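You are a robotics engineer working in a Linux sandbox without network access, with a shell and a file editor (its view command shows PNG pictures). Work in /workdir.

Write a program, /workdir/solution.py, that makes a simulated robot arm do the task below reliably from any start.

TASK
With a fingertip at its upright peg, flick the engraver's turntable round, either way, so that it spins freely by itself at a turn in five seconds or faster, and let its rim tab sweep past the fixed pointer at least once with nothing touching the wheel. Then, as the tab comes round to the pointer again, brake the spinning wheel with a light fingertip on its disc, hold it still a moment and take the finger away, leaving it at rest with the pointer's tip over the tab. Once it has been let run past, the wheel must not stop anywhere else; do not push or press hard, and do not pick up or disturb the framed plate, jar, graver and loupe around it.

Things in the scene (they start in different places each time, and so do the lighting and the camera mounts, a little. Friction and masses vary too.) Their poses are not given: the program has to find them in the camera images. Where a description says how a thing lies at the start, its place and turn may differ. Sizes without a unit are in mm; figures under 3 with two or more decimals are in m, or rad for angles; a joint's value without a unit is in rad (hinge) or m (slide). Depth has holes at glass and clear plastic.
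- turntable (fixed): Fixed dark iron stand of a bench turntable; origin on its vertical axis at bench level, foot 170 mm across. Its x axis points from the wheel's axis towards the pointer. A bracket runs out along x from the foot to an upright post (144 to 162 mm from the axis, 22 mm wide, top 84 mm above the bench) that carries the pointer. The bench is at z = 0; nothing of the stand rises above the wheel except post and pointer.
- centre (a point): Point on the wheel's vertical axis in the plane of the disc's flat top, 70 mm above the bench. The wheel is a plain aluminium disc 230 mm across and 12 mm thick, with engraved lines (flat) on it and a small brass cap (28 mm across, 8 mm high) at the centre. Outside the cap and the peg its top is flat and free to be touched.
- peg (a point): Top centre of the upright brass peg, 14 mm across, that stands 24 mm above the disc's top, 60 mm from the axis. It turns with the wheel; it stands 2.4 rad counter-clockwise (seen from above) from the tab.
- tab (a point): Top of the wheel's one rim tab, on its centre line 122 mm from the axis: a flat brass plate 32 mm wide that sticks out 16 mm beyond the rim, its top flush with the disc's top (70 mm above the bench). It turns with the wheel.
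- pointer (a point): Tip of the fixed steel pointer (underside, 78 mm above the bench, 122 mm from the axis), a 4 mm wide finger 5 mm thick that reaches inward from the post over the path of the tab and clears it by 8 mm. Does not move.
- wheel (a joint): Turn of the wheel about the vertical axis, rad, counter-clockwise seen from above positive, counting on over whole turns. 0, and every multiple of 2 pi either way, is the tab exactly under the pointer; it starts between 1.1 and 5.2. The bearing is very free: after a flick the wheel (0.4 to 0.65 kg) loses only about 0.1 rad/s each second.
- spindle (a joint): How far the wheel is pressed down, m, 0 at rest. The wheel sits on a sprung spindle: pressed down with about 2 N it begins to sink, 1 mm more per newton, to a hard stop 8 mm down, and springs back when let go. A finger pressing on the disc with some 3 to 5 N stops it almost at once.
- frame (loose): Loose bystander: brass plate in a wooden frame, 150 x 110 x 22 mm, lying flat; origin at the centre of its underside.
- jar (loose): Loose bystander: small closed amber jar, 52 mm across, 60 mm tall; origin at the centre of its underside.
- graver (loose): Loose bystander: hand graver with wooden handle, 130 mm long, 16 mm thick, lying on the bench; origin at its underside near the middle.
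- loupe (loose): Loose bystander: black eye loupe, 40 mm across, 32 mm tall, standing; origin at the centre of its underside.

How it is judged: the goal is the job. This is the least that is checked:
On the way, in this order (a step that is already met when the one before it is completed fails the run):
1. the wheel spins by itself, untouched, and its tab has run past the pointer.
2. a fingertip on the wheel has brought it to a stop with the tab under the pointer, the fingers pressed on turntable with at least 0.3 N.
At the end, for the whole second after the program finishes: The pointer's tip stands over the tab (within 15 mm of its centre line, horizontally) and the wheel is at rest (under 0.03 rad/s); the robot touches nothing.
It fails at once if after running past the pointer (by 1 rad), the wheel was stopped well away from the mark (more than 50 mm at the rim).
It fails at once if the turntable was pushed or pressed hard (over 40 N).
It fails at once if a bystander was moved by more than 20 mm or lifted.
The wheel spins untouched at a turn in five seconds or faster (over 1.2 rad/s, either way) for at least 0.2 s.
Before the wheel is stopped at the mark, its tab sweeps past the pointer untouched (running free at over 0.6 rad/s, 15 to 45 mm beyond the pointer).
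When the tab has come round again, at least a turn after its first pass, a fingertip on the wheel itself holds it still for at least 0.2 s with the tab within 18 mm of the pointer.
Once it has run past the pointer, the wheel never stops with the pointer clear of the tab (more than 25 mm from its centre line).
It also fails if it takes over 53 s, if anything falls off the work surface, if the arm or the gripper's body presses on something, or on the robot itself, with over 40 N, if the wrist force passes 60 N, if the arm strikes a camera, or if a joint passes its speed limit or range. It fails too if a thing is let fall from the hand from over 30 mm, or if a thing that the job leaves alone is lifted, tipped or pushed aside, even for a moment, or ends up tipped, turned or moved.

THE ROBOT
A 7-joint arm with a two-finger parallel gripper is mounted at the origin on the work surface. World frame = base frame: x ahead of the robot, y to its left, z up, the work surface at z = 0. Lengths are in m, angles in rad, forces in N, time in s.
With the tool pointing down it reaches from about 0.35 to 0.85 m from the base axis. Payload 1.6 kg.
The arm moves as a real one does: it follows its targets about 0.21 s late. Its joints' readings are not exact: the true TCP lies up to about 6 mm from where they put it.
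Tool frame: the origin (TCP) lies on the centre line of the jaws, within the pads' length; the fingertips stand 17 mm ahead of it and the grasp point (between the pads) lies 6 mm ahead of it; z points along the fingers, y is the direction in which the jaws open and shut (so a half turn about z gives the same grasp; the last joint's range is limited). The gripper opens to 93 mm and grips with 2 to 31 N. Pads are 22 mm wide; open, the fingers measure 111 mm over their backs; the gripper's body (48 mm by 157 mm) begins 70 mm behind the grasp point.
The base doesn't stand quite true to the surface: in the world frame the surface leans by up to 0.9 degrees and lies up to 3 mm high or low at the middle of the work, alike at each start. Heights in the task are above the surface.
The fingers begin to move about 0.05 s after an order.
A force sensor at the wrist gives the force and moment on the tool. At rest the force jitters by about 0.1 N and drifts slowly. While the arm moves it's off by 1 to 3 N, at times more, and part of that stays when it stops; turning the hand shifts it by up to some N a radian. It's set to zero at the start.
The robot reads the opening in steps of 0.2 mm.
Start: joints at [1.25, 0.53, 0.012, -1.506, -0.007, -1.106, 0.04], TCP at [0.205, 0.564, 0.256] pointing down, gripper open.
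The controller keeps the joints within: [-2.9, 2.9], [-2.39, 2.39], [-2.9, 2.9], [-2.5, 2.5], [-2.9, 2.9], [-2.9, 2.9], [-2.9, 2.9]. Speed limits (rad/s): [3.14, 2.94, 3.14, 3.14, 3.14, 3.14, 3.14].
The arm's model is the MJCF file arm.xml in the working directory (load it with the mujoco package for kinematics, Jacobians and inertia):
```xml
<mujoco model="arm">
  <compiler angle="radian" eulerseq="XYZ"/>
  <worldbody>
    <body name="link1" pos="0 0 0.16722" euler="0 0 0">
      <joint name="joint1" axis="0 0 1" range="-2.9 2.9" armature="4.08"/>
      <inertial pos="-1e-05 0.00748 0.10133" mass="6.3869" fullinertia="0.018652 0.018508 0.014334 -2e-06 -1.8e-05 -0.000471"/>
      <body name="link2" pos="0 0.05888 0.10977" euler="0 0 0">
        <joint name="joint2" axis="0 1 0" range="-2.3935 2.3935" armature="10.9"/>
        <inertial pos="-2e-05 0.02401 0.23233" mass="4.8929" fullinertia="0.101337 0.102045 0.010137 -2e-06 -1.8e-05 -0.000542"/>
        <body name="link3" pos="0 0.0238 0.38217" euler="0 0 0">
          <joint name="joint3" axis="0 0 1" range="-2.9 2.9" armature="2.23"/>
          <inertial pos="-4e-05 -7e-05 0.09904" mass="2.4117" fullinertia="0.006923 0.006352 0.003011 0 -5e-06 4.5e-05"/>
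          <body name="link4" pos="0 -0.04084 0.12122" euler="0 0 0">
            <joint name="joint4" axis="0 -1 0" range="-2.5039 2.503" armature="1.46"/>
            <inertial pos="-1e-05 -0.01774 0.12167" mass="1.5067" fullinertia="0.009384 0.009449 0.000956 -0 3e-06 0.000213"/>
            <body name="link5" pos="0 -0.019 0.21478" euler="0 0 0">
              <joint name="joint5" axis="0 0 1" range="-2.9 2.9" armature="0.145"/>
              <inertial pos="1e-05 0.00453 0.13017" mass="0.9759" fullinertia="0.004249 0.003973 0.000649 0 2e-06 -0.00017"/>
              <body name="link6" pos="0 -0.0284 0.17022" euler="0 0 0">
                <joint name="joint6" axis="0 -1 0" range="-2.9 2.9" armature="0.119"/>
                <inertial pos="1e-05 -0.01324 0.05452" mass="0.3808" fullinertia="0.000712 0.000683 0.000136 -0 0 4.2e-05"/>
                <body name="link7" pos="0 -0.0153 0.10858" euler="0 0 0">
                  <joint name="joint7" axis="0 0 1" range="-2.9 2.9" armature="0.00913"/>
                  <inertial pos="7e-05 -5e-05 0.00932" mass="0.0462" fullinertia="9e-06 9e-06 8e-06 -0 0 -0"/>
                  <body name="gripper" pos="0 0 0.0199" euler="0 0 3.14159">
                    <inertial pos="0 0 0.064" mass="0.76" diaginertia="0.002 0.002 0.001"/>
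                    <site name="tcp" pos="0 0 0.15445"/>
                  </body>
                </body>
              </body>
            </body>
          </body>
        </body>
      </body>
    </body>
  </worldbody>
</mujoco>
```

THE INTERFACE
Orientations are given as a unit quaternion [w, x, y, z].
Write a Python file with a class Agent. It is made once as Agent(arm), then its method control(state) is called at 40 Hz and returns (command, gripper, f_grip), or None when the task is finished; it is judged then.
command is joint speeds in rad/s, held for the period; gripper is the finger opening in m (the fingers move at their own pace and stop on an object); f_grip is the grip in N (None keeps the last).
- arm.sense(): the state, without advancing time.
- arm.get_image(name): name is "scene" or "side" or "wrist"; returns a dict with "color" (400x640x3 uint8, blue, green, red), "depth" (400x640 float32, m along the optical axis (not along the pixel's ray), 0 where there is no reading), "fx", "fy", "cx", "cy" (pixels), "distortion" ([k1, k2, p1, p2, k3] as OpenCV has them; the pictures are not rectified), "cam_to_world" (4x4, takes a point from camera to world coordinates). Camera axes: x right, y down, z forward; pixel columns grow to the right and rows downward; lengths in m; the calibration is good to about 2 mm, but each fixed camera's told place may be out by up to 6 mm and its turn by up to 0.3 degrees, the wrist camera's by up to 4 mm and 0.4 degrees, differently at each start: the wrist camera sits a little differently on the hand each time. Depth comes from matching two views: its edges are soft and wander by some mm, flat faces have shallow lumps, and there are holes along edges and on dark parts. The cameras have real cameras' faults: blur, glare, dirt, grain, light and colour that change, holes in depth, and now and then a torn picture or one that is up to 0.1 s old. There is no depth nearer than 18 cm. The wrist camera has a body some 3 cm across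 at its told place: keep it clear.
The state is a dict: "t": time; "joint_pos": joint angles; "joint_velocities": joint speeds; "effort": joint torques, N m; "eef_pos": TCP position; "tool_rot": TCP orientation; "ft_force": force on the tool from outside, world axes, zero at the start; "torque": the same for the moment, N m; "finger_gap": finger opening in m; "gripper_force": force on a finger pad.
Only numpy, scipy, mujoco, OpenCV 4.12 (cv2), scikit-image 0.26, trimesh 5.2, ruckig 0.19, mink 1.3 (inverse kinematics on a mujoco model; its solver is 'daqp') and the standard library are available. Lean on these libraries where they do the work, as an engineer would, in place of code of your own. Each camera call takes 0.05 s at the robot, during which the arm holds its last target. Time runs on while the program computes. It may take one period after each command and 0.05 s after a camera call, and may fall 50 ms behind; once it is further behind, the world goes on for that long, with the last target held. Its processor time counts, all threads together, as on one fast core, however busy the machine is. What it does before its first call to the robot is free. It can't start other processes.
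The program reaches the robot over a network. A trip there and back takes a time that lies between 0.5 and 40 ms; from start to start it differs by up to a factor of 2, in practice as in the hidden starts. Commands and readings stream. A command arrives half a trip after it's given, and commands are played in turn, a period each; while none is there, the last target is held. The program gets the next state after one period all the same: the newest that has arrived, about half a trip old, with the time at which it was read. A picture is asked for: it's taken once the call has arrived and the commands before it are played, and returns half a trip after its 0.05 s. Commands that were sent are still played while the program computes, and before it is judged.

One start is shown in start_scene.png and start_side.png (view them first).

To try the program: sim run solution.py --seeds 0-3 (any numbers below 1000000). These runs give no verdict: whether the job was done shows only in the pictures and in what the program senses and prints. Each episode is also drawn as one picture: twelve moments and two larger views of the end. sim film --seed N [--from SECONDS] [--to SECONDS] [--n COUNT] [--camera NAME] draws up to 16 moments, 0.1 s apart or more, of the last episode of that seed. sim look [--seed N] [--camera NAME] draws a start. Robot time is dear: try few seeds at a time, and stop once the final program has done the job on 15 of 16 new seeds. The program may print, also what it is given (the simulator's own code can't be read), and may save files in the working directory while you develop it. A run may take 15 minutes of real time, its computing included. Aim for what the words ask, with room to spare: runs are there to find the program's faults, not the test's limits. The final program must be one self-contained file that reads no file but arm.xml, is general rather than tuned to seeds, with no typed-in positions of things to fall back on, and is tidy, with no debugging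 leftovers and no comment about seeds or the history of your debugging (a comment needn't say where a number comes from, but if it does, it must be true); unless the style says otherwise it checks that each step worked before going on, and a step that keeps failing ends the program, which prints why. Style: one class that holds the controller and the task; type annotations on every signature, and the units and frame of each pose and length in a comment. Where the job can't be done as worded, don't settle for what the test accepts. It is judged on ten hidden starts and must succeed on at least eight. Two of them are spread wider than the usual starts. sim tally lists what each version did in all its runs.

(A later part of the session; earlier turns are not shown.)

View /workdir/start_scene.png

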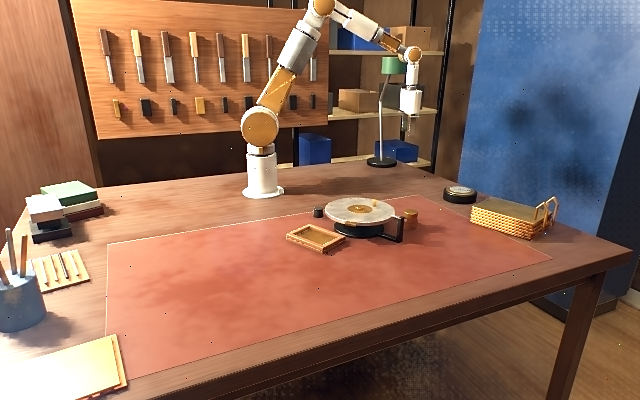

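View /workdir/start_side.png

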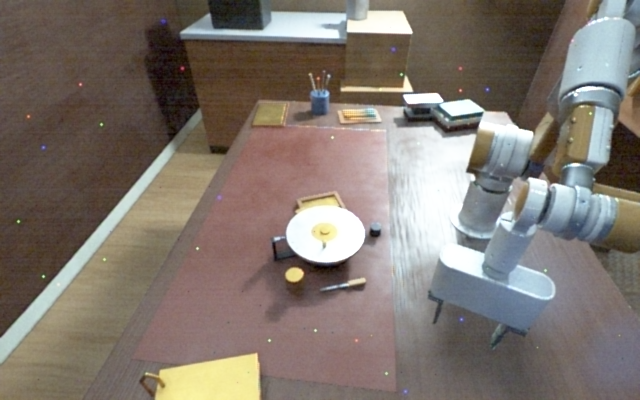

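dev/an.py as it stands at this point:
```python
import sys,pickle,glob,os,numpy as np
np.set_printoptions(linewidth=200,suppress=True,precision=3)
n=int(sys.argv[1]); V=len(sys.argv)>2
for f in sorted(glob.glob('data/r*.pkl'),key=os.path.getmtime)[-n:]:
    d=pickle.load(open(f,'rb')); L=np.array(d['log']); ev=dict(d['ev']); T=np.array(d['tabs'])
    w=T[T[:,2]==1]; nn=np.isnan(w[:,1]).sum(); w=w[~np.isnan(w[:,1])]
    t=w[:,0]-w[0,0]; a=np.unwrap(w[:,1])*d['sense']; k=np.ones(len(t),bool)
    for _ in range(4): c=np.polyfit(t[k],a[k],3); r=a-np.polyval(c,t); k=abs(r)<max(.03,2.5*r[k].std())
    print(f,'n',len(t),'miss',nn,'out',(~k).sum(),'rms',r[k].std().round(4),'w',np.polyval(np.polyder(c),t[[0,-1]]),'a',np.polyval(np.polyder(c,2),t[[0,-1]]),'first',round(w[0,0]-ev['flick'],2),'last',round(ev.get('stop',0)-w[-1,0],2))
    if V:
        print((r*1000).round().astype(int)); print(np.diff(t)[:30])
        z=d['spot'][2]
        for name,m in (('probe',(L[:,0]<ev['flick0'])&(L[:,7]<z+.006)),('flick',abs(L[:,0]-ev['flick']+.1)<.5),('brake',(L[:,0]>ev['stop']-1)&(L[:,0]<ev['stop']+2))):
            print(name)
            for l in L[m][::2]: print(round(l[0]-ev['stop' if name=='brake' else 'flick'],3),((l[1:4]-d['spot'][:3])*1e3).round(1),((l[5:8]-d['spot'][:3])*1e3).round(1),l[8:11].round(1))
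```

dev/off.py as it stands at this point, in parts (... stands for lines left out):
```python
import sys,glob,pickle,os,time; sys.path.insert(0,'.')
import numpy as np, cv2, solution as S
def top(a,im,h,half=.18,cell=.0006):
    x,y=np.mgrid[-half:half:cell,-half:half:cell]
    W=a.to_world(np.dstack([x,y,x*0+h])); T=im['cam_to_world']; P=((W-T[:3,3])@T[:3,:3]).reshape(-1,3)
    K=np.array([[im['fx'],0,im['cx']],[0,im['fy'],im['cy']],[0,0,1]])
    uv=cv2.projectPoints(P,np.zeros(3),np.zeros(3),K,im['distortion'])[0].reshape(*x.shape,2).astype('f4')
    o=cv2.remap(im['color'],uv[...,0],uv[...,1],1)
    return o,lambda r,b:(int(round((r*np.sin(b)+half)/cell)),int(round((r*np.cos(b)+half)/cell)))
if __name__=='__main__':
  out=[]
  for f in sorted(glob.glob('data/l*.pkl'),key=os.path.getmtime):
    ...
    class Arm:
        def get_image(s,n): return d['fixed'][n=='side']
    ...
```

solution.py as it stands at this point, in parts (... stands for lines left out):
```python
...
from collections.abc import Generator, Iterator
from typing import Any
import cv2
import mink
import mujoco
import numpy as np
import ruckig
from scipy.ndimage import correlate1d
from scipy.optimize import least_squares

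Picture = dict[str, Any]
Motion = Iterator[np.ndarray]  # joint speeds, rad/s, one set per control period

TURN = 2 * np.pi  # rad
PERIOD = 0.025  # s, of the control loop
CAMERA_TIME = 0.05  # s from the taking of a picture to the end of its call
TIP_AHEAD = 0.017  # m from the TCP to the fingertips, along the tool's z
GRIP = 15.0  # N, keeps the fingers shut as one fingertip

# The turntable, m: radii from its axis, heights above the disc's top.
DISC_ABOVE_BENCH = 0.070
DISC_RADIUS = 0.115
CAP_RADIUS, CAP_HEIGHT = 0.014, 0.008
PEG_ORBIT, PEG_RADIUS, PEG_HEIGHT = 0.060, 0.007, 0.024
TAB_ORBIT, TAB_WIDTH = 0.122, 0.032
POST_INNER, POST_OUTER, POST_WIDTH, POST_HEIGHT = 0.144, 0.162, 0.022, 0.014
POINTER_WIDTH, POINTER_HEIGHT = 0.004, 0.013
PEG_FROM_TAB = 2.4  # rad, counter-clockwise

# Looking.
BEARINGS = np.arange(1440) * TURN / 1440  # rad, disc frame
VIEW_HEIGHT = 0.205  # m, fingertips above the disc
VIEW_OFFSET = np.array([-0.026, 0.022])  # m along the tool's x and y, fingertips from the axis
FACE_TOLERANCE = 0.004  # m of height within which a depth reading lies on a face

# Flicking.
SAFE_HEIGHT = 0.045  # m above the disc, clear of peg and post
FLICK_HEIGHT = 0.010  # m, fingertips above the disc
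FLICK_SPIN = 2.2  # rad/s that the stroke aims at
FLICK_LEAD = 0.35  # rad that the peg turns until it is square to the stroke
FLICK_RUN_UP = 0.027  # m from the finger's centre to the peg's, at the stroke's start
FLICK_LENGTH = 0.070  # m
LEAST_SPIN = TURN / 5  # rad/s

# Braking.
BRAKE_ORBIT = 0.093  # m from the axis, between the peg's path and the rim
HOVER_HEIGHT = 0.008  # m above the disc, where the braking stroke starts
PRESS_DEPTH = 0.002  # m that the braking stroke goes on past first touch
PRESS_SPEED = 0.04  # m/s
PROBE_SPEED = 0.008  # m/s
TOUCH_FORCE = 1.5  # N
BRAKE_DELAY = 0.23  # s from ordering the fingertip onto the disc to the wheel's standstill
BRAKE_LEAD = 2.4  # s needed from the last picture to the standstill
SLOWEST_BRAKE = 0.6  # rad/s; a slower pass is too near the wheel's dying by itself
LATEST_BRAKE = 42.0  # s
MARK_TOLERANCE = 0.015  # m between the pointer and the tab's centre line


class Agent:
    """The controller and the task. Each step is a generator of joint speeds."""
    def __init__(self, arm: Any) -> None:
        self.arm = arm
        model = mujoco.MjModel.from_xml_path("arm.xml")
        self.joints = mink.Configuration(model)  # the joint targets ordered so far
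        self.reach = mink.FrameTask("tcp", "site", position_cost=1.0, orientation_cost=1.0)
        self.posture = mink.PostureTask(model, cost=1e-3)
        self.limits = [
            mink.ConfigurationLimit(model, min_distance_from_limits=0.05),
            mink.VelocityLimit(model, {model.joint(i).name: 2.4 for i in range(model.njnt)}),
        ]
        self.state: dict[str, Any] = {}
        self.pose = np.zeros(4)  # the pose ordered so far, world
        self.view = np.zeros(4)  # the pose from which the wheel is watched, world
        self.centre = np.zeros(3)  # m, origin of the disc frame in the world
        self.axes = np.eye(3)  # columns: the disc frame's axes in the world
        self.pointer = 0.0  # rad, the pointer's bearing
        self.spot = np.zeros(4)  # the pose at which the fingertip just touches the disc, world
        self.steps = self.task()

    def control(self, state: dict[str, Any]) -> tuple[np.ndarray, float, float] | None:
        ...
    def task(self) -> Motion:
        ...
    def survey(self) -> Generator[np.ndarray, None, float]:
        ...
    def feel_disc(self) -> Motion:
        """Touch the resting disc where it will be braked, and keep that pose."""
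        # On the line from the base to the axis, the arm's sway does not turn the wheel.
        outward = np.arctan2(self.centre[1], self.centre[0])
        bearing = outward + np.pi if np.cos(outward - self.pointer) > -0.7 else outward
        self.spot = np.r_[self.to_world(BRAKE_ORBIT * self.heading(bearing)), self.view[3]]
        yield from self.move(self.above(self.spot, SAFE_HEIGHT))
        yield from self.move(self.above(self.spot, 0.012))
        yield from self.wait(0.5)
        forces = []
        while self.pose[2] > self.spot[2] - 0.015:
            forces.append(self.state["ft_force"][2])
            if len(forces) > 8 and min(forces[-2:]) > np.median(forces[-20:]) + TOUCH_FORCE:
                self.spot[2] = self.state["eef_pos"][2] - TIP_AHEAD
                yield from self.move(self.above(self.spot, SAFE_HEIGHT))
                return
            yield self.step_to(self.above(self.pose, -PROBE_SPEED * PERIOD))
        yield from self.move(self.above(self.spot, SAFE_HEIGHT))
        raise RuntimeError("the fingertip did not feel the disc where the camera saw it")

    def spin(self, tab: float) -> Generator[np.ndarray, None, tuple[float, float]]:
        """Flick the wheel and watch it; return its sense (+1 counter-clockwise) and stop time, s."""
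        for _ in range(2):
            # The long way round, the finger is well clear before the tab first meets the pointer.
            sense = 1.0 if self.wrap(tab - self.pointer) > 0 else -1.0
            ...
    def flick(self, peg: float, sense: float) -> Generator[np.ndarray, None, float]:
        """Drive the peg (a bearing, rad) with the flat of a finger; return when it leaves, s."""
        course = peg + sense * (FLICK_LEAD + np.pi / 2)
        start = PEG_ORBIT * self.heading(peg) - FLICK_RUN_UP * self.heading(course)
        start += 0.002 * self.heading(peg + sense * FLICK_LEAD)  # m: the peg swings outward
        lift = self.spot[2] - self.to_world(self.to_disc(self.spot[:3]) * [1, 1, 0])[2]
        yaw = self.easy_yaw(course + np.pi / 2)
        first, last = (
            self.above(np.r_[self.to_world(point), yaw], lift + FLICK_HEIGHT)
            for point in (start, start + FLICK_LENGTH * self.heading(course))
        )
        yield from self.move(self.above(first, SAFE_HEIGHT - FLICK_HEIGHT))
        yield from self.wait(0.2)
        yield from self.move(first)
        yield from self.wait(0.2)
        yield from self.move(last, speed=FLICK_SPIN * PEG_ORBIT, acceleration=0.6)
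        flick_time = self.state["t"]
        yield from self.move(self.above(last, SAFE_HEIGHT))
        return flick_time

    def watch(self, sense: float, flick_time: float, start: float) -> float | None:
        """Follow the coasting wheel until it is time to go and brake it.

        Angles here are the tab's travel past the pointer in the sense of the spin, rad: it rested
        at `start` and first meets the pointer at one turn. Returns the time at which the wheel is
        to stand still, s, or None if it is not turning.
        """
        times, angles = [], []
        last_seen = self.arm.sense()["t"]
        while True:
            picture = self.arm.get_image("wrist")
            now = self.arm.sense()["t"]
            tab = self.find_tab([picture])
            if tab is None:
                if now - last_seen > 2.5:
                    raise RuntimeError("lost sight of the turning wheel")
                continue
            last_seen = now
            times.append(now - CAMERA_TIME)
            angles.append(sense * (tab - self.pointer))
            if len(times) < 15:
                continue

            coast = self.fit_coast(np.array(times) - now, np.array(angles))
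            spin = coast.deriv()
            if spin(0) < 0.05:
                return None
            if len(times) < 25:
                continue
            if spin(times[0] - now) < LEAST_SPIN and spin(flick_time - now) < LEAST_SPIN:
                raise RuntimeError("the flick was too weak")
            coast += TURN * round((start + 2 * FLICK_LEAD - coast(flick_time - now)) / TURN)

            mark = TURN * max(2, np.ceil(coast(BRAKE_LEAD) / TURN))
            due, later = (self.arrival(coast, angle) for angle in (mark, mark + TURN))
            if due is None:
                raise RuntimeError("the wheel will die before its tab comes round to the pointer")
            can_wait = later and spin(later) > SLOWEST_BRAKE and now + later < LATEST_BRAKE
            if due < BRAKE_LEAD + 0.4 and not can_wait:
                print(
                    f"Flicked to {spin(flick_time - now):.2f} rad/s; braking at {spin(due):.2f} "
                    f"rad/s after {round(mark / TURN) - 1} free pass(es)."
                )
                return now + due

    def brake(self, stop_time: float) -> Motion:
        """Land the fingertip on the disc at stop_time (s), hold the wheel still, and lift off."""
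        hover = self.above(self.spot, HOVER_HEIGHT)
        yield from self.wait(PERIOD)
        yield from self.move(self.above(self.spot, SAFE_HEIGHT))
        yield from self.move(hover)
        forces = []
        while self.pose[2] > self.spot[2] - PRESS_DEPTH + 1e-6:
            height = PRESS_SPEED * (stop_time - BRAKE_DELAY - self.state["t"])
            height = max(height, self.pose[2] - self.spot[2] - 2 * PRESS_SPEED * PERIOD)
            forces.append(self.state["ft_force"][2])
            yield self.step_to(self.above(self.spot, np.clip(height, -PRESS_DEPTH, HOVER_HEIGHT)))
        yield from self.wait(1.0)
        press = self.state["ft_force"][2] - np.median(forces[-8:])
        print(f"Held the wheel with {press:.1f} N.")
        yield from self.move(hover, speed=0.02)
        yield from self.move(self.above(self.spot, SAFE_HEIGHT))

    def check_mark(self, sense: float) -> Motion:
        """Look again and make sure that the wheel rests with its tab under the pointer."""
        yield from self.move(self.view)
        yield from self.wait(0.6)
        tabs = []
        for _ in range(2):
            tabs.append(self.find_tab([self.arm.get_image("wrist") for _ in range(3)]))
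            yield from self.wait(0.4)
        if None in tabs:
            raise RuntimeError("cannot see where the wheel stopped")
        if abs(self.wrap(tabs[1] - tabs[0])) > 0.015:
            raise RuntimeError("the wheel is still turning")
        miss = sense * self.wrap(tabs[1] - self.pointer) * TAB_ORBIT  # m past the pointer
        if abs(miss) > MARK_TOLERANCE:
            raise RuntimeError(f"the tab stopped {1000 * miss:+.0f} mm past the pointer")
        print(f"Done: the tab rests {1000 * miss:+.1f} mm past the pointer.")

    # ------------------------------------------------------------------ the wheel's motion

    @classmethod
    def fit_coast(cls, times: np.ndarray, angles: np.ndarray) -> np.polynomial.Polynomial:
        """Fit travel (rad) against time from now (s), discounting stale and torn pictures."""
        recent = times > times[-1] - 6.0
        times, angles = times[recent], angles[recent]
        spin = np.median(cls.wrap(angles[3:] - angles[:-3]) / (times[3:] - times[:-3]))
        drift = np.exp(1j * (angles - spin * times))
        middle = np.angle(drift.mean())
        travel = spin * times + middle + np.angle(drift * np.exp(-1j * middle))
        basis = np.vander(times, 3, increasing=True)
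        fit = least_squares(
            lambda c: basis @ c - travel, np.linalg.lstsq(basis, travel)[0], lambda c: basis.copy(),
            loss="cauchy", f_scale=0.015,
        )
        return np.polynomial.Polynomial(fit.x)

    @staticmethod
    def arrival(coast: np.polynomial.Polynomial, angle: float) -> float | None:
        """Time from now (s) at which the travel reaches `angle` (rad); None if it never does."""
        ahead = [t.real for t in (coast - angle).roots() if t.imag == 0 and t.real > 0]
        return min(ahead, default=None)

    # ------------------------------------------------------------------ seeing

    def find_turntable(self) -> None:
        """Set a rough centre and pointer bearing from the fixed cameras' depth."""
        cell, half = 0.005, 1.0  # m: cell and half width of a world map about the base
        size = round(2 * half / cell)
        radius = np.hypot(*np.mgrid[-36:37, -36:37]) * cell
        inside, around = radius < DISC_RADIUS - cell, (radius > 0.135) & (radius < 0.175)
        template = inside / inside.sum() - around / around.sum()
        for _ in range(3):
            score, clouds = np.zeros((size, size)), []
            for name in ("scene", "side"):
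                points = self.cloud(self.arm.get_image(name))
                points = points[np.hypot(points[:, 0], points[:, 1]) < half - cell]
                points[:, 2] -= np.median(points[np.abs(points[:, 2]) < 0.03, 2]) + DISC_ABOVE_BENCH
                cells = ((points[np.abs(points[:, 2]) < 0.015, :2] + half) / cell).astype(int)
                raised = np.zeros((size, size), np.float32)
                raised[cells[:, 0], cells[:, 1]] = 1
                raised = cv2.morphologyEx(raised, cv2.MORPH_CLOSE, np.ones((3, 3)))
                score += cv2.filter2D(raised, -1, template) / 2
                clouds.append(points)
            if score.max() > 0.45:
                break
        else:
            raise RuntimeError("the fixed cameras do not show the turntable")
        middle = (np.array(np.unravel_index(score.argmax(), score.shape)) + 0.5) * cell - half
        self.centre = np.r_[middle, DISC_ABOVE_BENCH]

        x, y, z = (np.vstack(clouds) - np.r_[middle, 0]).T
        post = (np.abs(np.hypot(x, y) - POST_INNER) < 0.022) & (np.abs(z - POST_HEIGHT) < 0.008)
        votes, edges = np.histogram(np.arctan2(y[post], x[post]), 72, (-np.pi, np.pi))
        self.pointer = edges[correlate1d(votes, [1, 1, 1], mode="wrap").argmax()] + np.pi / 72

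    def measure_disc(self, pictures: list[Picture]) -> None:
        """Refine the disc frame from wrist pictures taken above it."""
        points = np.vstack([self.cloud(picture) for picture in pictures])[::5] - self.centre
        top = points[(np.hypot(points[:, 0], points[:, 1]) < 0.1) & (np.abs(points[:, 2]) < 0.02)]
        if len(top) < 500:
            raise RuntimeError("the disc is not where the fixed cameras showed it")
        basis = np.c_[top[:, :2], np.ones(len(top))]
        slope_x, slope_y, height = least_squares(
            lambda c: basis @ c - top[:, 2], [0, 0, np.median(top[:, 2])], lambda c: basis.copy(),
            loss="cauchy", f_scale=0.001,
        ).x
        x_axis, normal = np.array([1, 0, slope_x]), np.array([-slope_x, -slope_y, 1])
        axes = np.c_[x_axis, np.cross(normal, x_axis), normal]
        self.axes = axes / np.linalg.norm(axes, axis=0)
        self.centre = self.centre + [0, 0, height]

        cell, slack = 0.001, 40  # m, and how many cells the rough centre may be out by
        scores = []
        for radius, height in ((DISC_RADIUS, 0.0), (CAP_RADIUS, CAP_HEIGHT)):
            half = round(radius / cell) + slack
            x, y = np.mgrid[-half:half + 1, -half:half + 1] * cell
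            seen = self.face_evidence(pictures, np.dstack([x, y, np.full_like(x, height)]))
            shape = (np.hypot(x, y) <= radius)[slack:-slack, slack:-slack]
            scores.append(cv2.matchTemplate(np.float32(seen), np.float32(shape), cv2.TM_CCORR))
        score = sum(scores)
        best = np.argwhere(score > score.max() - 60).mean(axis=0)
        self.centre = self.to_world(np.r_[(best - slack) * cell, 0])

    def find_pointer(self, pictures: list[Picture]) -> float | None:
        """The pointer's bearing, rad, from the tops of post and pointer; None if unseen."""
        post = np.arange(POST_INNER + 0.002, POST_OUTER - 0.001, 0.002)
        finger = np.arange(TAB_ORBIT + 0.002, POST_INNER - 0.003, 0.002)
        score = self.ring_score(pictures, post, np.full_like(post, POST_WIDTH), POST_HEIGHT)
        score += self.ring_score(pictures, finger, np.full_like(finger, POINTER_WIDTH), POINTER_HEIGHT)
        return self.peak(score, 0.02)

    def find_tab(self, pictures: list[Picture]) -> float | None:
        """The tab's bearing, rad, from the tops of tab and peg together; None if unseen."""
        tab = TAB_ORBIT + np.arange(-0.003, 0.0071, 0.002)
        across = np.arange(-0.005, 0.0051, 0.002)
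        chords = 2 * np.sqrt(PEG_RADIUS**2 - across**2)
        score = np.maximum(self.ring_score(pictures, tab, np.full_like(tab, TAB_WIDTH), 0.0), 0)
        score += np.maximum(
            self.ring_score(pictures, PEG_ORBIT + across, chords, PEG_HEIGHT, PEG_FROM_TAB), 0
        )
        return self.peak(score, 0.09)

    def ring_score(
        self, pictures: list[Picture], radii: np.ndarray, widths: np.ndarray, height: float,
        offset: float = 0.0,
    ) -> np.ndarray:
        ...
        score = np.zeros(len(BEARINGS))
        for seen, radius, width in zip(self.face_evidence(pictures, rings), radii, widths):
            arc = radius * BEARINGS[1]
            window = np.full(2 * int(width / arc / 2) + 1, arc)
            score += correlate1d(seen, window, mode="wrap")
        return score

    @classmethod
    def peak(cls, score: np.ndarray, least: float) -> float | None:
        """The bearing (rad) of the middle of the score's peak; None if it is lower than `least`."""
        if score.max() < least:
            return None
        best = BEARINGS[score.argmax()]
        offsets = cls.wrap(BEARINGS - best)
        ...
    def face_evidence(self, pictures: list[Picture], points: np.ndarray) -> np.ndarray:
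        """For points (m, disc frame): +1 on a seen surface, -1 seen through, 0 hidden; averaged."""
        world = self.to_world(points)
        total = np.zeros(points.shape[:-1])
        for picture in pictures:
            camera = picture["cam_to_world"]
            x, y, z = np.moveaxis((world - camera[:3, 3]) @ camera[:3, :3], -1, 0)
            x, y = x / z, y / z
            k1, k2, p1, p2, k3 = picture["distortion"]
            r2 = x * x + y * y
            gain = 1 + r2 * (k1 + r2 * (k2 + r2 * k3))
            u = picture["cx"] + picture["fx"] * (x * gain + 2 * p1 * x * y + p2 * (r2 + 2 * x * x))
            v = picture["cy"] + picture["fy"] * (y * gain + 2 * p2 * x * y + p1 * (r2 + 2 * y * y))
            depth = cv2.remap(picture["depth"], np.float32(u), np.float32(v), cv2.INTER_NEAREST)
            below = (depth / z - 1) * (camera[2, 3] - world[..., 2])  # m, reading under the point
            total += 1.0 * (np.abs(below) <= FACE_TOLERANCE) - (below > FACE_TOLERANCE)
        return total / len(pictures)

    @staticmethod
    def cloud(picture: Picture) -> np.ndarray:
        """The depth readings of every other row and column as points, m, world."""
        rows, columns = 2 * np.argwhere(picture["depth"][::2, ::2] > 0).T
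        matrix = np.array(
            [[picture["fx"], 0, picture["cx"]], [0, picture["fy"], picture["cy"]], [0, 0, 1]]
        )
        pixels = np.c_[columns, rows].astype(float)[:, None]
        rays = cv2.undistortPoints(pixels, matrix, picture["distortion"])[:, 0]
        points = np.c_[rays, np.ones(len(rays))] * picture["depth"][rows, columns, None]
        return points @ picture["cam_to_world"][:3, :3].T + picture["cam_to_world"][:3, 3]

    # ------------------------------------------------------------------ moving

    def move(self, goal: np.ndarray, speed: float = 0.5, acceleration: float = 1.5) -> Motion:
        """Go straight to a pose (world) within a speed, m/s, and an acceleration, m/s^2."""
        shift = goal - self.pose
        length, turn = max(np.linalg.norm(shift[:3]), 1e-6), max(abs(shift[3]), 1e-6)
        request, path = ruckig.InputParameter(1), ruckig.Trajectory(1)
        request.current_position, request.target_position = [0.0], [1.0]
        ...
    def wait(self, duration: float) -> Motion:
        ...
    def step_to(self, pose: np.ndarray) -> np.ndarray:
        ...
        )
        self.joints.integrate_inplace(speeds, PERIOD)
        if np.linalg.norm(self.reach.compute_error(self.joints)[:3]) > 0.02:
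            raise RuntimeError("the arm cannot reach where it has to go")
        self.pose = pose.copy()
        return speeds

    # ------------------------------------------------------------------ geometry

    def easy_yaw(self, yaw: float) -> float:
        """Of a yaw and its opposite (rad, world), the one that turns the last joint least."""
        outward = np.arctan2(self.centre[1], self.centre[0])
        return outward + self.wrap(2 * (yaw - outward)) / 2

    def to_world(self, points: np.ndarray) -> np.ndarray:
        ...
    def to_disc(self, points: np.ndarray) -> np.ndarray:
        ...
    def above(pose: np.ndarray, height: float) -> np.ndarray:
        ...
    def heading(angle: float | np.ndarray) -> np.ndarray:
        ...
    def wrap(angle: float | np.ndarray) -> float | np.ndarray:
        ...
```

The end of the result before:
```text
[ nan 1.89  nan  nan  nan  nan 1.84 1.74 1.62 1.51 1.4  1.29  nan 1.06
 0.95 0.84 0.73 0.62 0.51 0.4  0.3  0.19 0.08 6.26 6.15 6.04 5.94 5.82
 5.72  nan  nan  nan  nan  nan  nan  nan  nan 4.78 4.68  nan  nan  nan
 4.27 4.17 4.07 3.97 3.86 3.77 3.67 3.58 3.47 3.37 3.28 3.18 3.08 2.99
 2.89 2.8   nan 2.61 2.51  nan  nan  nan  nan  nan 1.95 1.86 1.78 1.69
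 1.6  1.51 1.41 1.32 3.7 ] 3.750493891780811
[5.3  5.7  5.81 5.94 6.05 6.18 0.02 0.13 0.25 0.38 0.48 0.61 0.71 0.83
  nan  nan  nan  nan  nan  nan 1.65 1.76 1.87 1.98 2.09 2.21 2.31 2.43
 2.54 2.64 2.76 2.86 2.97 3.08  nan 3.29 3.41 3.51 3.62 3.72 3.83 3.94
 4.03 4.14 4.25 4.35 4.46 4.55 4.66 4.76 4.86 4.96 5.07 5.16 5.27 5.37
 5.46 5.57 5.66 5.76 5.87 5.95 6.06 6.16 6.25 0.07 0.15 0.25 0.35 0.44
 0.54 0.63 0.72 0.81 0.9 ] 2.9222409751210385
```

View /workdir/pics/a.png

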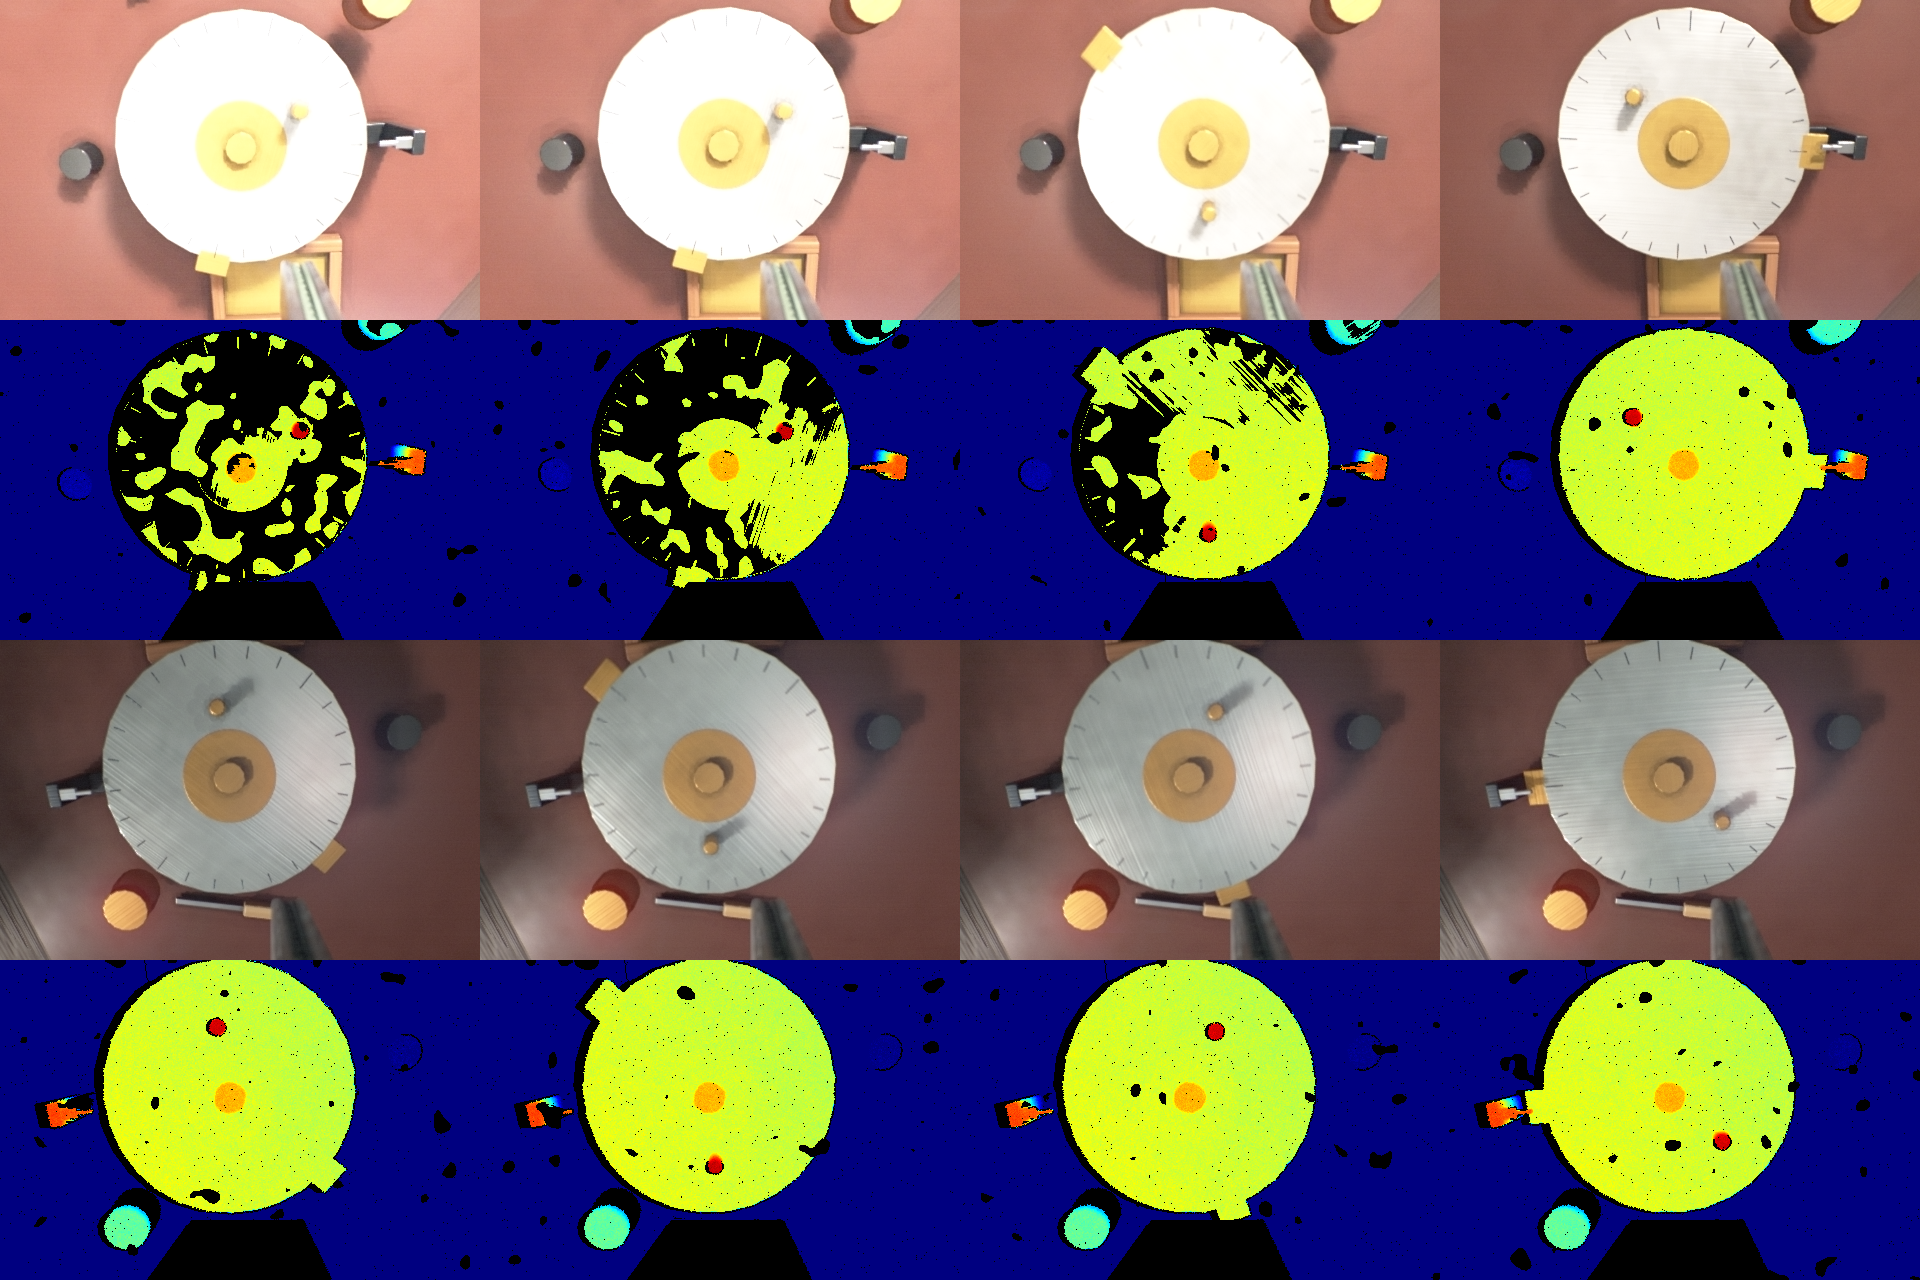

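```bash
cd /workdir; python - <<'E'
s=open('solution.py').read()
def rep(a,b):
    global s
    assert s.count(a)==1,a
    s=s.replace(a,b)
def between(a,b,new):
    global s
    i=s.index(a); j=s.index(b,i); s=s[:i]+new+s[j:]
rep('VIEW_HEIGHT = 0.205','VIEW_HEIGHT = 0.26'); rep('[-0.026, 0.022]','[-0.013, 0.022]')
rep('FLICK_SPIN = 2.2','FLICK_SPIN = 2.55'); rep('FLICK_LEAD = 0.35','FLICK_LEAD = 0.4'); rep('FLICK_LENGTH = 0.070','FLICK_LENGTH = 0.078')
rep('acceleration=0.6','acceleration=0.8'); rep('BRAKE_DELAY = 0.23','BRAKE_DELAY = 0.25')
rep('SLOWEST_BRAKE = 0.6 ','SLOWEST_BRAKE = 0.55 ')
rep('self.peak(score, 0.09)','self.peak(score, 0.035)'); rep('times[-1] - 6.0','times[-1] - 8.0')
rep('len(top) < 500','len(top) < 200')
between('        forces = []\n        while self.pose[2] > self.spot[2] - 0.015','    def spin(','''        forces = []
        while self.pose[2] > self.spot[2] - 0.015:
            forces.append(self.state["ft_force"][2])
            touching = np.median(forces[-20:]) + TOUCH_FORCE
            if min(forces[-2:]) > touching:
                height = self.state["eef_pos"][2] - TIP_AHEAD
                yield from self.wait(0.4)
                if self.state["ft_force"][2] > touching:  # a real touch lasts
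                    self.spot[2] = height
                    yield from self.lift_off()
                    return
            yield self.step_to(self.above(self.pose, -PROBE_SPEED * PERIOD))
        yield from self.lift_off()
        raise RuntimeError("the fingertip did not feel the disc where the camera saw it")

''')
between('        times, angles = [], []\n','            mark = TURN','''        times, angles = [], []
        while True:
            picture = self.arm.get_image("wrist")
            now = self.arm.sense()["t"]
            tab = self.find_tab([picture])
            if tab is not None:
                times.append(now - CAMERA_TIME)
                angles.append(sense * (tab - self.pointer))
            if now > (times[-1] if times else flick_time + 3.0) + 3.0:
                raise RuntimeError("lost sight of the turning wheel")
            if len(times) < 25:
                continue

            coast = self.fit_coast(np.array(times) - now, np.array(angles))
            spin = coast.deriv()
            if abs(spin(times[-1] - now)) < 0.03:
                return None
            if spin(flick_time - now) < LEAST_SPIN:
                raise RuntimeError("the flick was too weak")
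            coast += TURN * round((start + 2 * FLICK_LEAD - coast(flick_time - now)) / TURN)

''')
between('        yield from self.wait(1.0)\n','    def check_mark','''        yield from self.wait(1.0)
        press = self.state["ft_force"][2] - np.median(forces[-8:])
        yield from self.lift_off()
        if press < TOUCH_FORCE:
            raise RuntimeError("the braking stroke did not reach the disc")
        print(f"Held the wheel with {press:.1f} N.")

    def lift_off(self) -> Motion:
        """Leave the disc slowly, so as not to turn it, and rise clear of the peg."""
        yield from self.move(self.above(self.spot, HOVER_HEIGHT), speed=0.02)
        yield from self.move(self.above(self.spot, SAFE_HEIGHT))

''')
rep('''        hover = self.above(self.spot, HOVER_HEIGHT)
        yield from self.wait(PERIOD)
''','')
rep('yield from self.move(hover)','yield from self.move(self.above(self.spot, HOVER_HEIGHT))')
open('solution.py','w').write(s)
E
cat solution.py dev/hook.py > dev/t.py; sim run dev/t.py --seeds 2-7; python dev/an.py 6
```

```text
seed 2: ran (34.88 s, 0.09 s of it while the program computed)
  peaks (forces smoothed over 0.04 s; joint_speed as a share of its limit): {'wrist_N': 5.23, 'joint_speed': 0.5}
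  printed:
    Flicked to 2.64 rad/s; braking at 1.02 rad/s after 5 free pass(es).
    Held the wheel with 3.8 N.
    Done: the tab rests -1.8 mm past the pointer.
    /workdir/data/r18671653.pkl [ 0.6228 -0.0828  0.0693] 4.535 [ 0.5307 -0.0706  0.0699 -0.2182] [('flick0', 8.04), ('flick', 10.57), ('stop', np.float64(29.1))]
seed 3: ran (41.17 s)
  peaks (forces smoothed over 0.04 s; joint_speed as a share of its limit): {'wrist_N': 5.18, 'joint_speed': 0.34}
  printed:
    Flicked to 2.80 rad/s; braking at 0.99 rad/s after 7 free pass(es).
    Held the wheel with 3.3 N.
    Done: the tab rests -3.9 mm past the pointer.
    /workdir/data/r18826375.pkl [0.548 0.004 0.072] 0.743 [ 0.455   0.0033  0.0701 -0.7418] [('flick0', 8.0), ('flick', 10.3), ('stop', np.float64(35.4))]
seed 4: ran (45.38 s, 0.19 s of it while the program computed)
  peaks (forces smoothed over 0.04 s; joint_speed as a share of its limit): {'wrist_N': 6.61, 'joint_speed': 0.5}
  printed:
    Flicked to 3.07 rad/s; braking at 0.93 rad/s after 9 free pass(es).
    Held the wheel with 3.6 N.
    Done: the tab rests -4.8 mm past the pointer.
    /workdir/data/r18953529.pkl [0.5111 0.0083 0.0681] 4.185 [ 0.4181  0.0068  0.0703 -0.5672] [('flick0', 7.67), ('flick', 10.19), ('stop', np.float64(39.61))]
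seed 5: ran (32.91 s, 0.12 s of it while the program computed)
  peaks (forces smoothed over 0.04 s; joint_speed as a share of its limit): {'wrist_N': 5.12, 'joint_speed': 0.39}
  printed:
    Flicked to 2.89 rad/s; braking at 1.19 rad/s after 5 free pass(es).
    Held the wheel with 4.1 N.
    Done: the tab rests -2.3 mm past the pointer.
    /workdir/data/r18620142.pkl [0.479  0.1365 0.0701] 5.862 [0.3896 0.111  0.0713 1.0908] [('flick0', 7.5), ('flick', 9.82), ('stop', np.float64(27.11))]
seed 6: ran (34.58 s)
  peaks (forces smoothed over 0.04 s; joint_speed as a share of its limit): {'wrist_N': 5.44, 'joint_speed': 0.48}
  printed:
    Flicked to 2.92 rad/s; braking at 0.97 rad/s after 5 free pass(es).
    Held the wheel with 4.4 N.
    Done: the tab rests -0.8 mm past the pointer.
    /workdir/data/r18998462.pkl [0.574  0.023  0.0725] 6.151 [0.4811 0.0193 0.0707 1.4399] [('flick0', 8.14), ('flick', 10.54), ('stop', np.float64(28.74))]
seed 7: ran (34.61 s)
  peaks (forces smoothed over 0.04 s; joint_speed as a share of its limit): {'wrist_N': 5.36, 'joint_speed': 0.36}
  printed:
    Flicked to 2.83 rad/s; braking at 0.85 rad/s after 5 free pass(es).
    Held the wheel with 4.1 N.
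    Done: the tab rests -1.9 mm past the pointer.
    /workdir/data/r19062463.pkl [0.5698 0.2238 0.0716] 5.36 [0.4833 0.1898 0.0697 0.5672] [('flick0', 7.8), ('flick', 10.07), ('stop', np.float64(28.8))]
seed 2 drawn, picture: /workdir/pics/film_18_2.png
seed 3 drawn, picture: /workdir/pics/film_18_3.png
seed 4 drawn, picture: /workdir/pics/film_18_4.png
seed 5 drawn, picture: /workdir/pics/film_18_5.png
seed 6 drawn, picture: /workdir/pics/film_18_6.png
seed 7 drawn, picture: /workdir/pics/film_18_7.png
6 run
data/r18620142.pkl n 215 miss 0 out 0 rms 0.0106 w [2.719 1.469] a [-0.099 -0.099] first 1.87 last 2.77
data/r18671653.pkl n 242 miss 0 out 0 rms 0.009 w [2.483 1.266] a [-0.088 -0.088] first 1.91 last 2.77
data/r18826375.pkl n 350 miss 0 out 0 rms 0.0085 w [2.669 1.194] a [-0.07  -0.074] first 1.88 last 2.79
data/r18953529.pkl n 403 miss 0 out 0 rms 0.0089 w [2.955 1.135] a [-0.075 -0.072] first 1.92 last 2.75
data/r18998462.pkl n 217 miss 0 out 0 rms 0.0079 w [2.728 1.276] a [-0.107 -0.107] first 1.87 last 2.77
data/r19062463.pkl n 233 miss 0 out 0 rms 0.0091 w [2.626 1.145] a [-0.104 -0.106] first 1.87 last 2.76
```

```bash
cd /workdir; python - <<'E'
s=open('solution.py').read()
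def rep(a,b):
    global s
    assert s.count(a)==1,a
    s=s.replace(a,b)
def between(a,b,new):
    global s
    i=s.index(a); j=s.index(b,i); s=s[:i]+new+s[j:]
rep('FLICK_SPIN = 2.55','FLICK_SPIN = 2.3'); rep('BRAKE_DELAY = 0.25','BRAKE_DELAY = 0.26')
rep("CAMERA_TIME = 0.05  # s from the taking of a picture to the end of its call","PICTURE_AGE = 0.02  # s by which a picture is older than the state read just after it")
rep('now - CAMERA_TIME','now - PICTURE_AGE')
between('        basis = np.vander(times','    @staticmethod\n    def arrival','''        basis = np.vander(times, 3, increasing=True)
        return np.polynomial.Polynomial(cls.robust_fit(basis, travel, 0.015))

''')
between('        slope_x, slope_y, height = least','        x_axis, normal','''        slope_x, slope_y, height = self.robust_fit(basis, top[:, 2], 0.001)
''')
rep('''    @staticmethod
    def above(''','''    @staticmethod
    def robust_fit(basis: np.ndarray, values: np.ndarray, scale: float) -> np.ndarray:
        """Linear least squares that discounts values much further out than `scale`."""
        def misfit(coefficients: np.ndarray) -> np.ndarray:
            return basis @ coefficients - values

        guess = np.linalg.lstsq(basis, values)[0]
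        return least_squares(misfit, guess, loss="cauchy", f_scale=scale).x

    @staticmethod
    def above(''')
rep('-------- geometry','-------- helpers')
between('            x, y, z = np.moveaxis((world','            total += ','''            local = (world - camera[:3, 3]) @ camera[:3, :3]  # m, camera frame
            pixels, _ = cv2.projectPoints(
                local.reshape(-1, 3), np.zeros(3), np.zeros(3), *self.optics(picture)
            )
            pixels = np.float32(pixels).reshape(*total.shape, 2)
            depth = cv2.remap(picture["depth"], pixels, None, cv2.INTER_NEAREST)
            below = (depth / local[..., 2] - 1) * (camera[2, 3] - world[..., 2])  # m, under the point
''')
rep('''    @staticmethod
    def cloud(picture''','''    @classmethod
    def cloud(cls, picture''')
between('        matrix = np.array(\n','        points = np.c_[rays','''        pixels = np.c_[columns, rows].astype(float)[:, None]
        rays = cv2.undistortPoints(pixels, *cls.optics(picture))[:, 0]
''')
rep('''    # ------------------------------------------------------------------ moving
''','''    @staticmethod
    def optics(picture: Picture) -> tuple[np.ndarray, np.ndarray]:
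        """A picture's camera matrix (pixels) and distortion, as OpenCV takes them."""
        matrix = [[picture["fx"], 0, picture["cx"]], [0, picture["fy"], picture["cy"]], [0, 0, 1]]
        return np.array(matrix), np.asarray(picture["distortion"])

    # ------------------------------------------------------------------ moving
''')
open('solution.py','w').write(s)
E
python dev/off.py | cut -c1-110,250-400
cat > dev/chk.py <<'E'
import sys,glob,pickle; sys.path.insert(0,'.')
import numpy as np, cv2, solution as S
o=cv2.filter2D; got=[]
def f(*a): r=o(*a); got.append(r); return r
cv2.filter2D=f
for fn in glob.glob('data/l*.pkl'):
    d=pickle.load(open(fn,'rb')); got.clear()
    class Arm:
        def get_image(s,n): return d['fixed'][n=='side']
    S.Agent(Arm()).find_turntable(); sc=(got[0]+got[1])/2; i=np.unravel_index(sc.argmax(),sc.shape); b=sc.max(); sc[i[0]-40:i[0]+40,i[1]-40:i[1]+40]=0
    print(b,got[0][i],got[1][i],sc.max(),np.array(np.unravel_index(sc.argmax(),sc.shape))*.005-1)
q0=np.array([1.25,0.53,0.012,-1.506,-0.007,-1.106,0.04])
for r in(.4,.55,.76):
  for az in(-.7,0,.7):
    worst=0;vm=0;qm=np.zeros(7)
    for dy in(-1.57,0,1.57):
      for side in(-1,1):
        a=S.Agent(None); a.joints.update(q0); a.posture.set_target(q0); a.pose=np.array([.2045,.564,.238,1.223]); h=a.heading(az)
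        view=np.r_[r*h+[0,0,.33],az+dy]; sp=np.r_[(r+side*.093)*h+[0,0,.07],az+dy]; fl=np.r_[(r+side*.06)*h+[0,0,.08],az-dy]
        try:
          for g in(view,sp,fl,view):
            for v in a.move(g): vm=max(vm,abs(v).max()); qm=np.maximum(qm,abs(a.joints.q)); worst=max(worst,np.linalg.norm(a.reach.compute_error(a.joints)))
        except RuntimeError as e: print(r,az,dy,side,e)
    print(r,az,round(worst,4),round(vm,2),qm.round(2))
E
python dev/chk.py
```

View /workdir/pics/film_18_4.png

```text
[0.5825 0.0725 0.07  ] [0.575  0.088  0.0707] [1.380e-02 2.000e-04 9.999e-01] 2.836160034490785 2.926688954305 5.302  5.3036 5.3042] [0.315 0.968 0.07  0.01 ]
[ 0.5525 -0.0075  0.07  ] [0.547  0.004  0.0722] [ 0.0135 -0.0014  0.9999] 0.8290313946973065 0.74816089218666 2.234  2.2357 2.2339] [0.221 0.323 0.053 0.008]
[ 0.6175 -0.0325  0.07  ] [ 0.6161 -0.0307  0.0713] [ 0.0117 -0.0042  0.9999] 3.70882466048795 3.75433909480349021 1.9015 1.8997] [0.131 0.319 0.04  0.009]
[ 0.6325 -0.0825  0.07  ] [ 0.622  -0.083   0.0694] [0.0115 0.0041 0.9999] 4.494222823885399 4.538962228056631 1.8146 1.8091] [0.146 0.296 0.055 0.011]
[0.5125 0.0025 0.07  ] [0.5103 0.0085 0.0681] [1.360e-02 7.000e-04 9.999e-01] 4.145156973486532 4.185636416527903 1.4897 1.4916] [0.257 0.305 0.043 0.008]
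[0.4825 0.1275 0.07  ] [0.4801 0.1347 0.0699] [0.0117 0.0031 0.9999] 5.803219762881146 5.857520612999853 [np.f029 0.9029] [0.255 0.318 0.041 0.009]
0.8290013 0.7149894 0.94301325 0.1635823 [0.67  0.615]
0.7950942 0.7550742 0.8351142 0.07576881 [-0.045 -0.69 ]
0.6944488 0.8203908 0.56850684 0.2432254 [0.675 0.635]
0.80670214 0.8756141 0.7377901 0.29841375 [0.67 0.64]
0.740947 0.5237955 0.9580986 0.13747522 [0.67 0.59]
0.82220924 0.8000512 0.8443673 0.14276272 [0.66  0.615]
0.4 -0.7 0.0009 2.36 [1.29 0.84 1.08 2.44 0.93 1.24 1.77]
0.4 0 0.0009 1.75 [1.25 0.8  0.94 2.45 0.84 1.21 1.67]
0.4 0.7 0.0011 2.4 [1.29 0.76 0.61 2.45 0.71 1.18 1.56]
0.55 -0.7 0.0006 1.75 [1.25 0.98 0.89 2.05 0.78 1.36 1.69]
0.55 0 0.0005 1.71 [1.25 0.95 0.71 2.09 0.69 1.33 1.6 ]
0.55 0.7 0.0005 2.4 [1.25 0.91 0.55 2.13 0.59 1.3  1.5 ]
0.76 -0.7 0.0005 1.87 [1.25 1.27 0.72 1.96 0.55 1.65 1.56]
0.76 0 0.0004 1.83 [1.25 1.26 0.48 1.63 0.47 1.64 1.56]
0.76 0.7 0.0005 1.93 [1.25 1.25 0.39 1.52 0.39 1.63 1.58]
```

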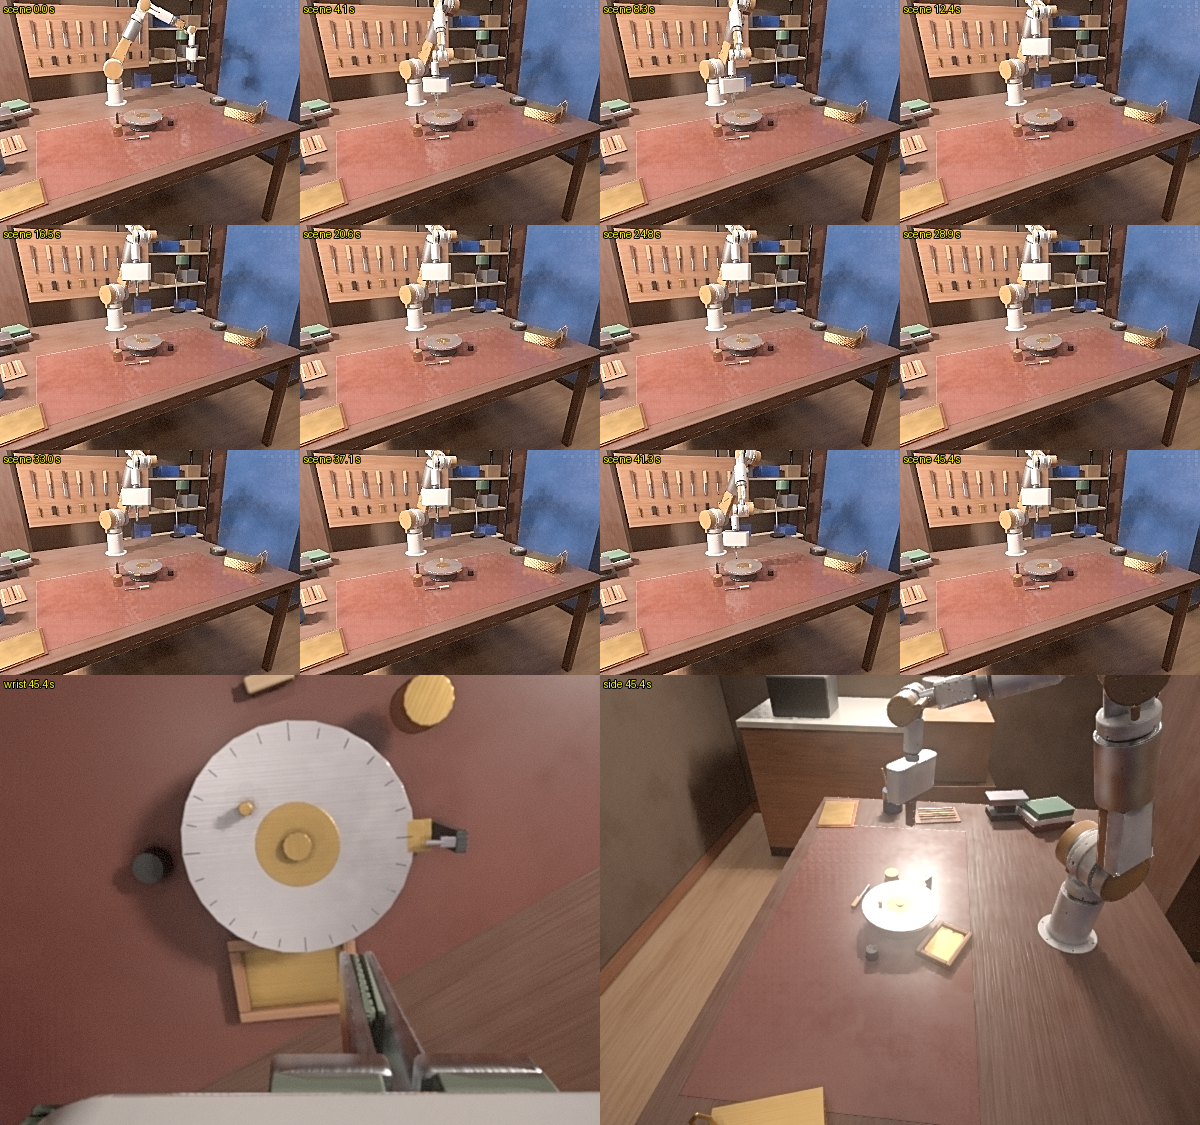

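```bash
cd /workdir; python - <<'E'
s=open('solution.py').read()
def rep(a,b):
    global s
    assert s.count(a)==1,a
    s=s.replace(a,b)
rep('score.max() > 0.45','score.max() > 0.35')
rep('''        self.posture = mink.PostureTask(model, cost=1e-3)
''','''        # Holding joint 3 near its start keeps the elbow upright.
        self.posture = mink.PostureTask(model, cost=[1e-4, 1e-3, 1e-2, 1e-3, 1e-3, 1e-3, 1e-4])
''')
rep('''        # On the line from the base to the axis, the arm's sway does not turn the wheel.
        outward = np.arctan2(self.centre[1], self.centre[0])
        bearing = outward + np.pi if np.cos(outward - self.pointer) > -0.7 else outward
''','''        # Near the line from the base to the axis, the arm's sway hardly turns the wheel.
        outward = np.arctan2(self.centre[1], self.centre[0])
        bearing = outward + np.pi * (np.linalg.norm(self.centre[:2]) > MID_REACH)
        gap = self.wrap(bearing - self.pointer)
        bearing = self.pointer + np.copysign(max(abs(gap), POINTER_BERTH), gap)
''')
rep('''GRIP = 15.0''','''MID_REACH = 0.56  # m from the base's axis
GRIP = 15.0''')
rep('''HOVER_HEIGHT =''','''POINTER_BERTH = 0.4  # rad that the braking fingertip keeps from the pointer
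HOVER_HEIGHT =''')
rep('''            below = (depth / local[..., 2] - 1) * (camera[2, 3] - world[..., 2])  # m, under the point
''','''            # How far the reading lies below the point, m.
            below = (depth / local[..., 2] - 1) * (camera[2, 3] - world[..., 2])
''')
rep('''        score += self.ring_score(pictures, finger, np.full_like(finger, POINTER_WIDTH), POINTER_HEIGHT)
''','''        score += self.ring_score(
            pictures, finger, np.full_like(finger, POINTER_WIDTH), POINTER_HEIGHT
        )
''')
open('solution.py','w').write(s)
E
python dev/chk.py | tail -9
cat > dev/mc.py <<'E'
import sys,io,contextlib; sys.path.insert(0,'.')
import numpy as np, solution as S
rng=np.random.default_rng(0)
for al in(.04,.07,.1,.14,.17):
  E=[];fail=0;T=[];W=[]
  for k in range(20):
    w0=rng.uniform(2.3,2.8); u0=rng.uniform(1.1,np.pi); ph=rng.uniform(0,7)
    def th(t): t=min(t-11,w0/al); return u0+.8+w0*t-al*t*t/2
    class Arm:
        t=11+rng.uniform(1.9,2.9)
        def get_image(s,n): s.t+=.065
        def sense(s): return {'t':s.t}
    arm=Arm(); a=S.Agent(arm)
    def ft(p):
        x=th(arm.t-.02-(rng.random()<.1)*rng.uniform(0,.1)+rng.normal()*.003)
        r=rng.random()
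        return None if r<.15 else rng.uniform(0,6.28) if r<.18 else (x+.005*np.sin(x+ph)+rng.normal()*.004)%S.TURN
    a.find_tab=ft
    try:
        with contextlib.redirect_stdout(io.StringIO()): t=a.watch(1,11,u0)
        E.append(a.wrap(th(t))*122);T.append(t);W.append(w0-al*(t-11)); assert th(t)>12
    except RuntimeError as e: fail+=1; print(e)
  print(al,fail,np.round([np.mean(E),np.abs(E).max(),min(T),max(T),min(W),max(W)],2))
E
OMP_NUM_THREADS=1 python dev/mc.py; awk 'length>101' solution.py
```

```text
0.4 -0.7 0.0003 1.83 [1.25 0.6  0.01 2.45 0.02 1.17 1.65]
0.4 0 0.0003 1.82 [1.25 0.6  0.01 2.45 0.02 1.17 1.65]
0.4 0.7 0.0004 2.4 [1.25 0.6  0.02 2.45 0.02 1.17 1.65]
0.55 -0.7 0.0002 1.81 [1.25 0.79 0.02 2.11 0.01 1.26 1.63]
0.55 0 0.0002 1.81 [1.25 0.79 0.02 2.07 0.02 1.26 1.63]
0.55 0.7 0.0004 2.4 [1.25 0.79 0.09 2.07 0.04 1.26 1.63]
0.76 -0.7 0.0002 1.81 [1.25 1.23 0.02 2.02 0.02 1.61 1.61]
0.76 0 0.0003 1.81 [1.25 1.23 0.02 1.64 0.02 1.61 1.61]
0.76 0.7 0.0004 2.07 [1.25 1.23 0.02 1.51 0.02 1.61 1.61]
0.04 0 [-0.51  2.23 36.84 41.92  1.18  1.63]
0.07 0 [ 0.45  2.38 30.89 40.14  0.57  1.06]
0.1 0 [ 0.12  2.67 22.9  32.31  0.59  1.25]
0.14 0 [ 0.71 14.64 19.01 23.56  0.91  1.43]
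the wheel will die before its tab comes round to the pointer
the wheel will die before its tab comes round to the pointer
0.17 2 [-0.36 21.27 18.15 23.23  0.61  1.56]
```

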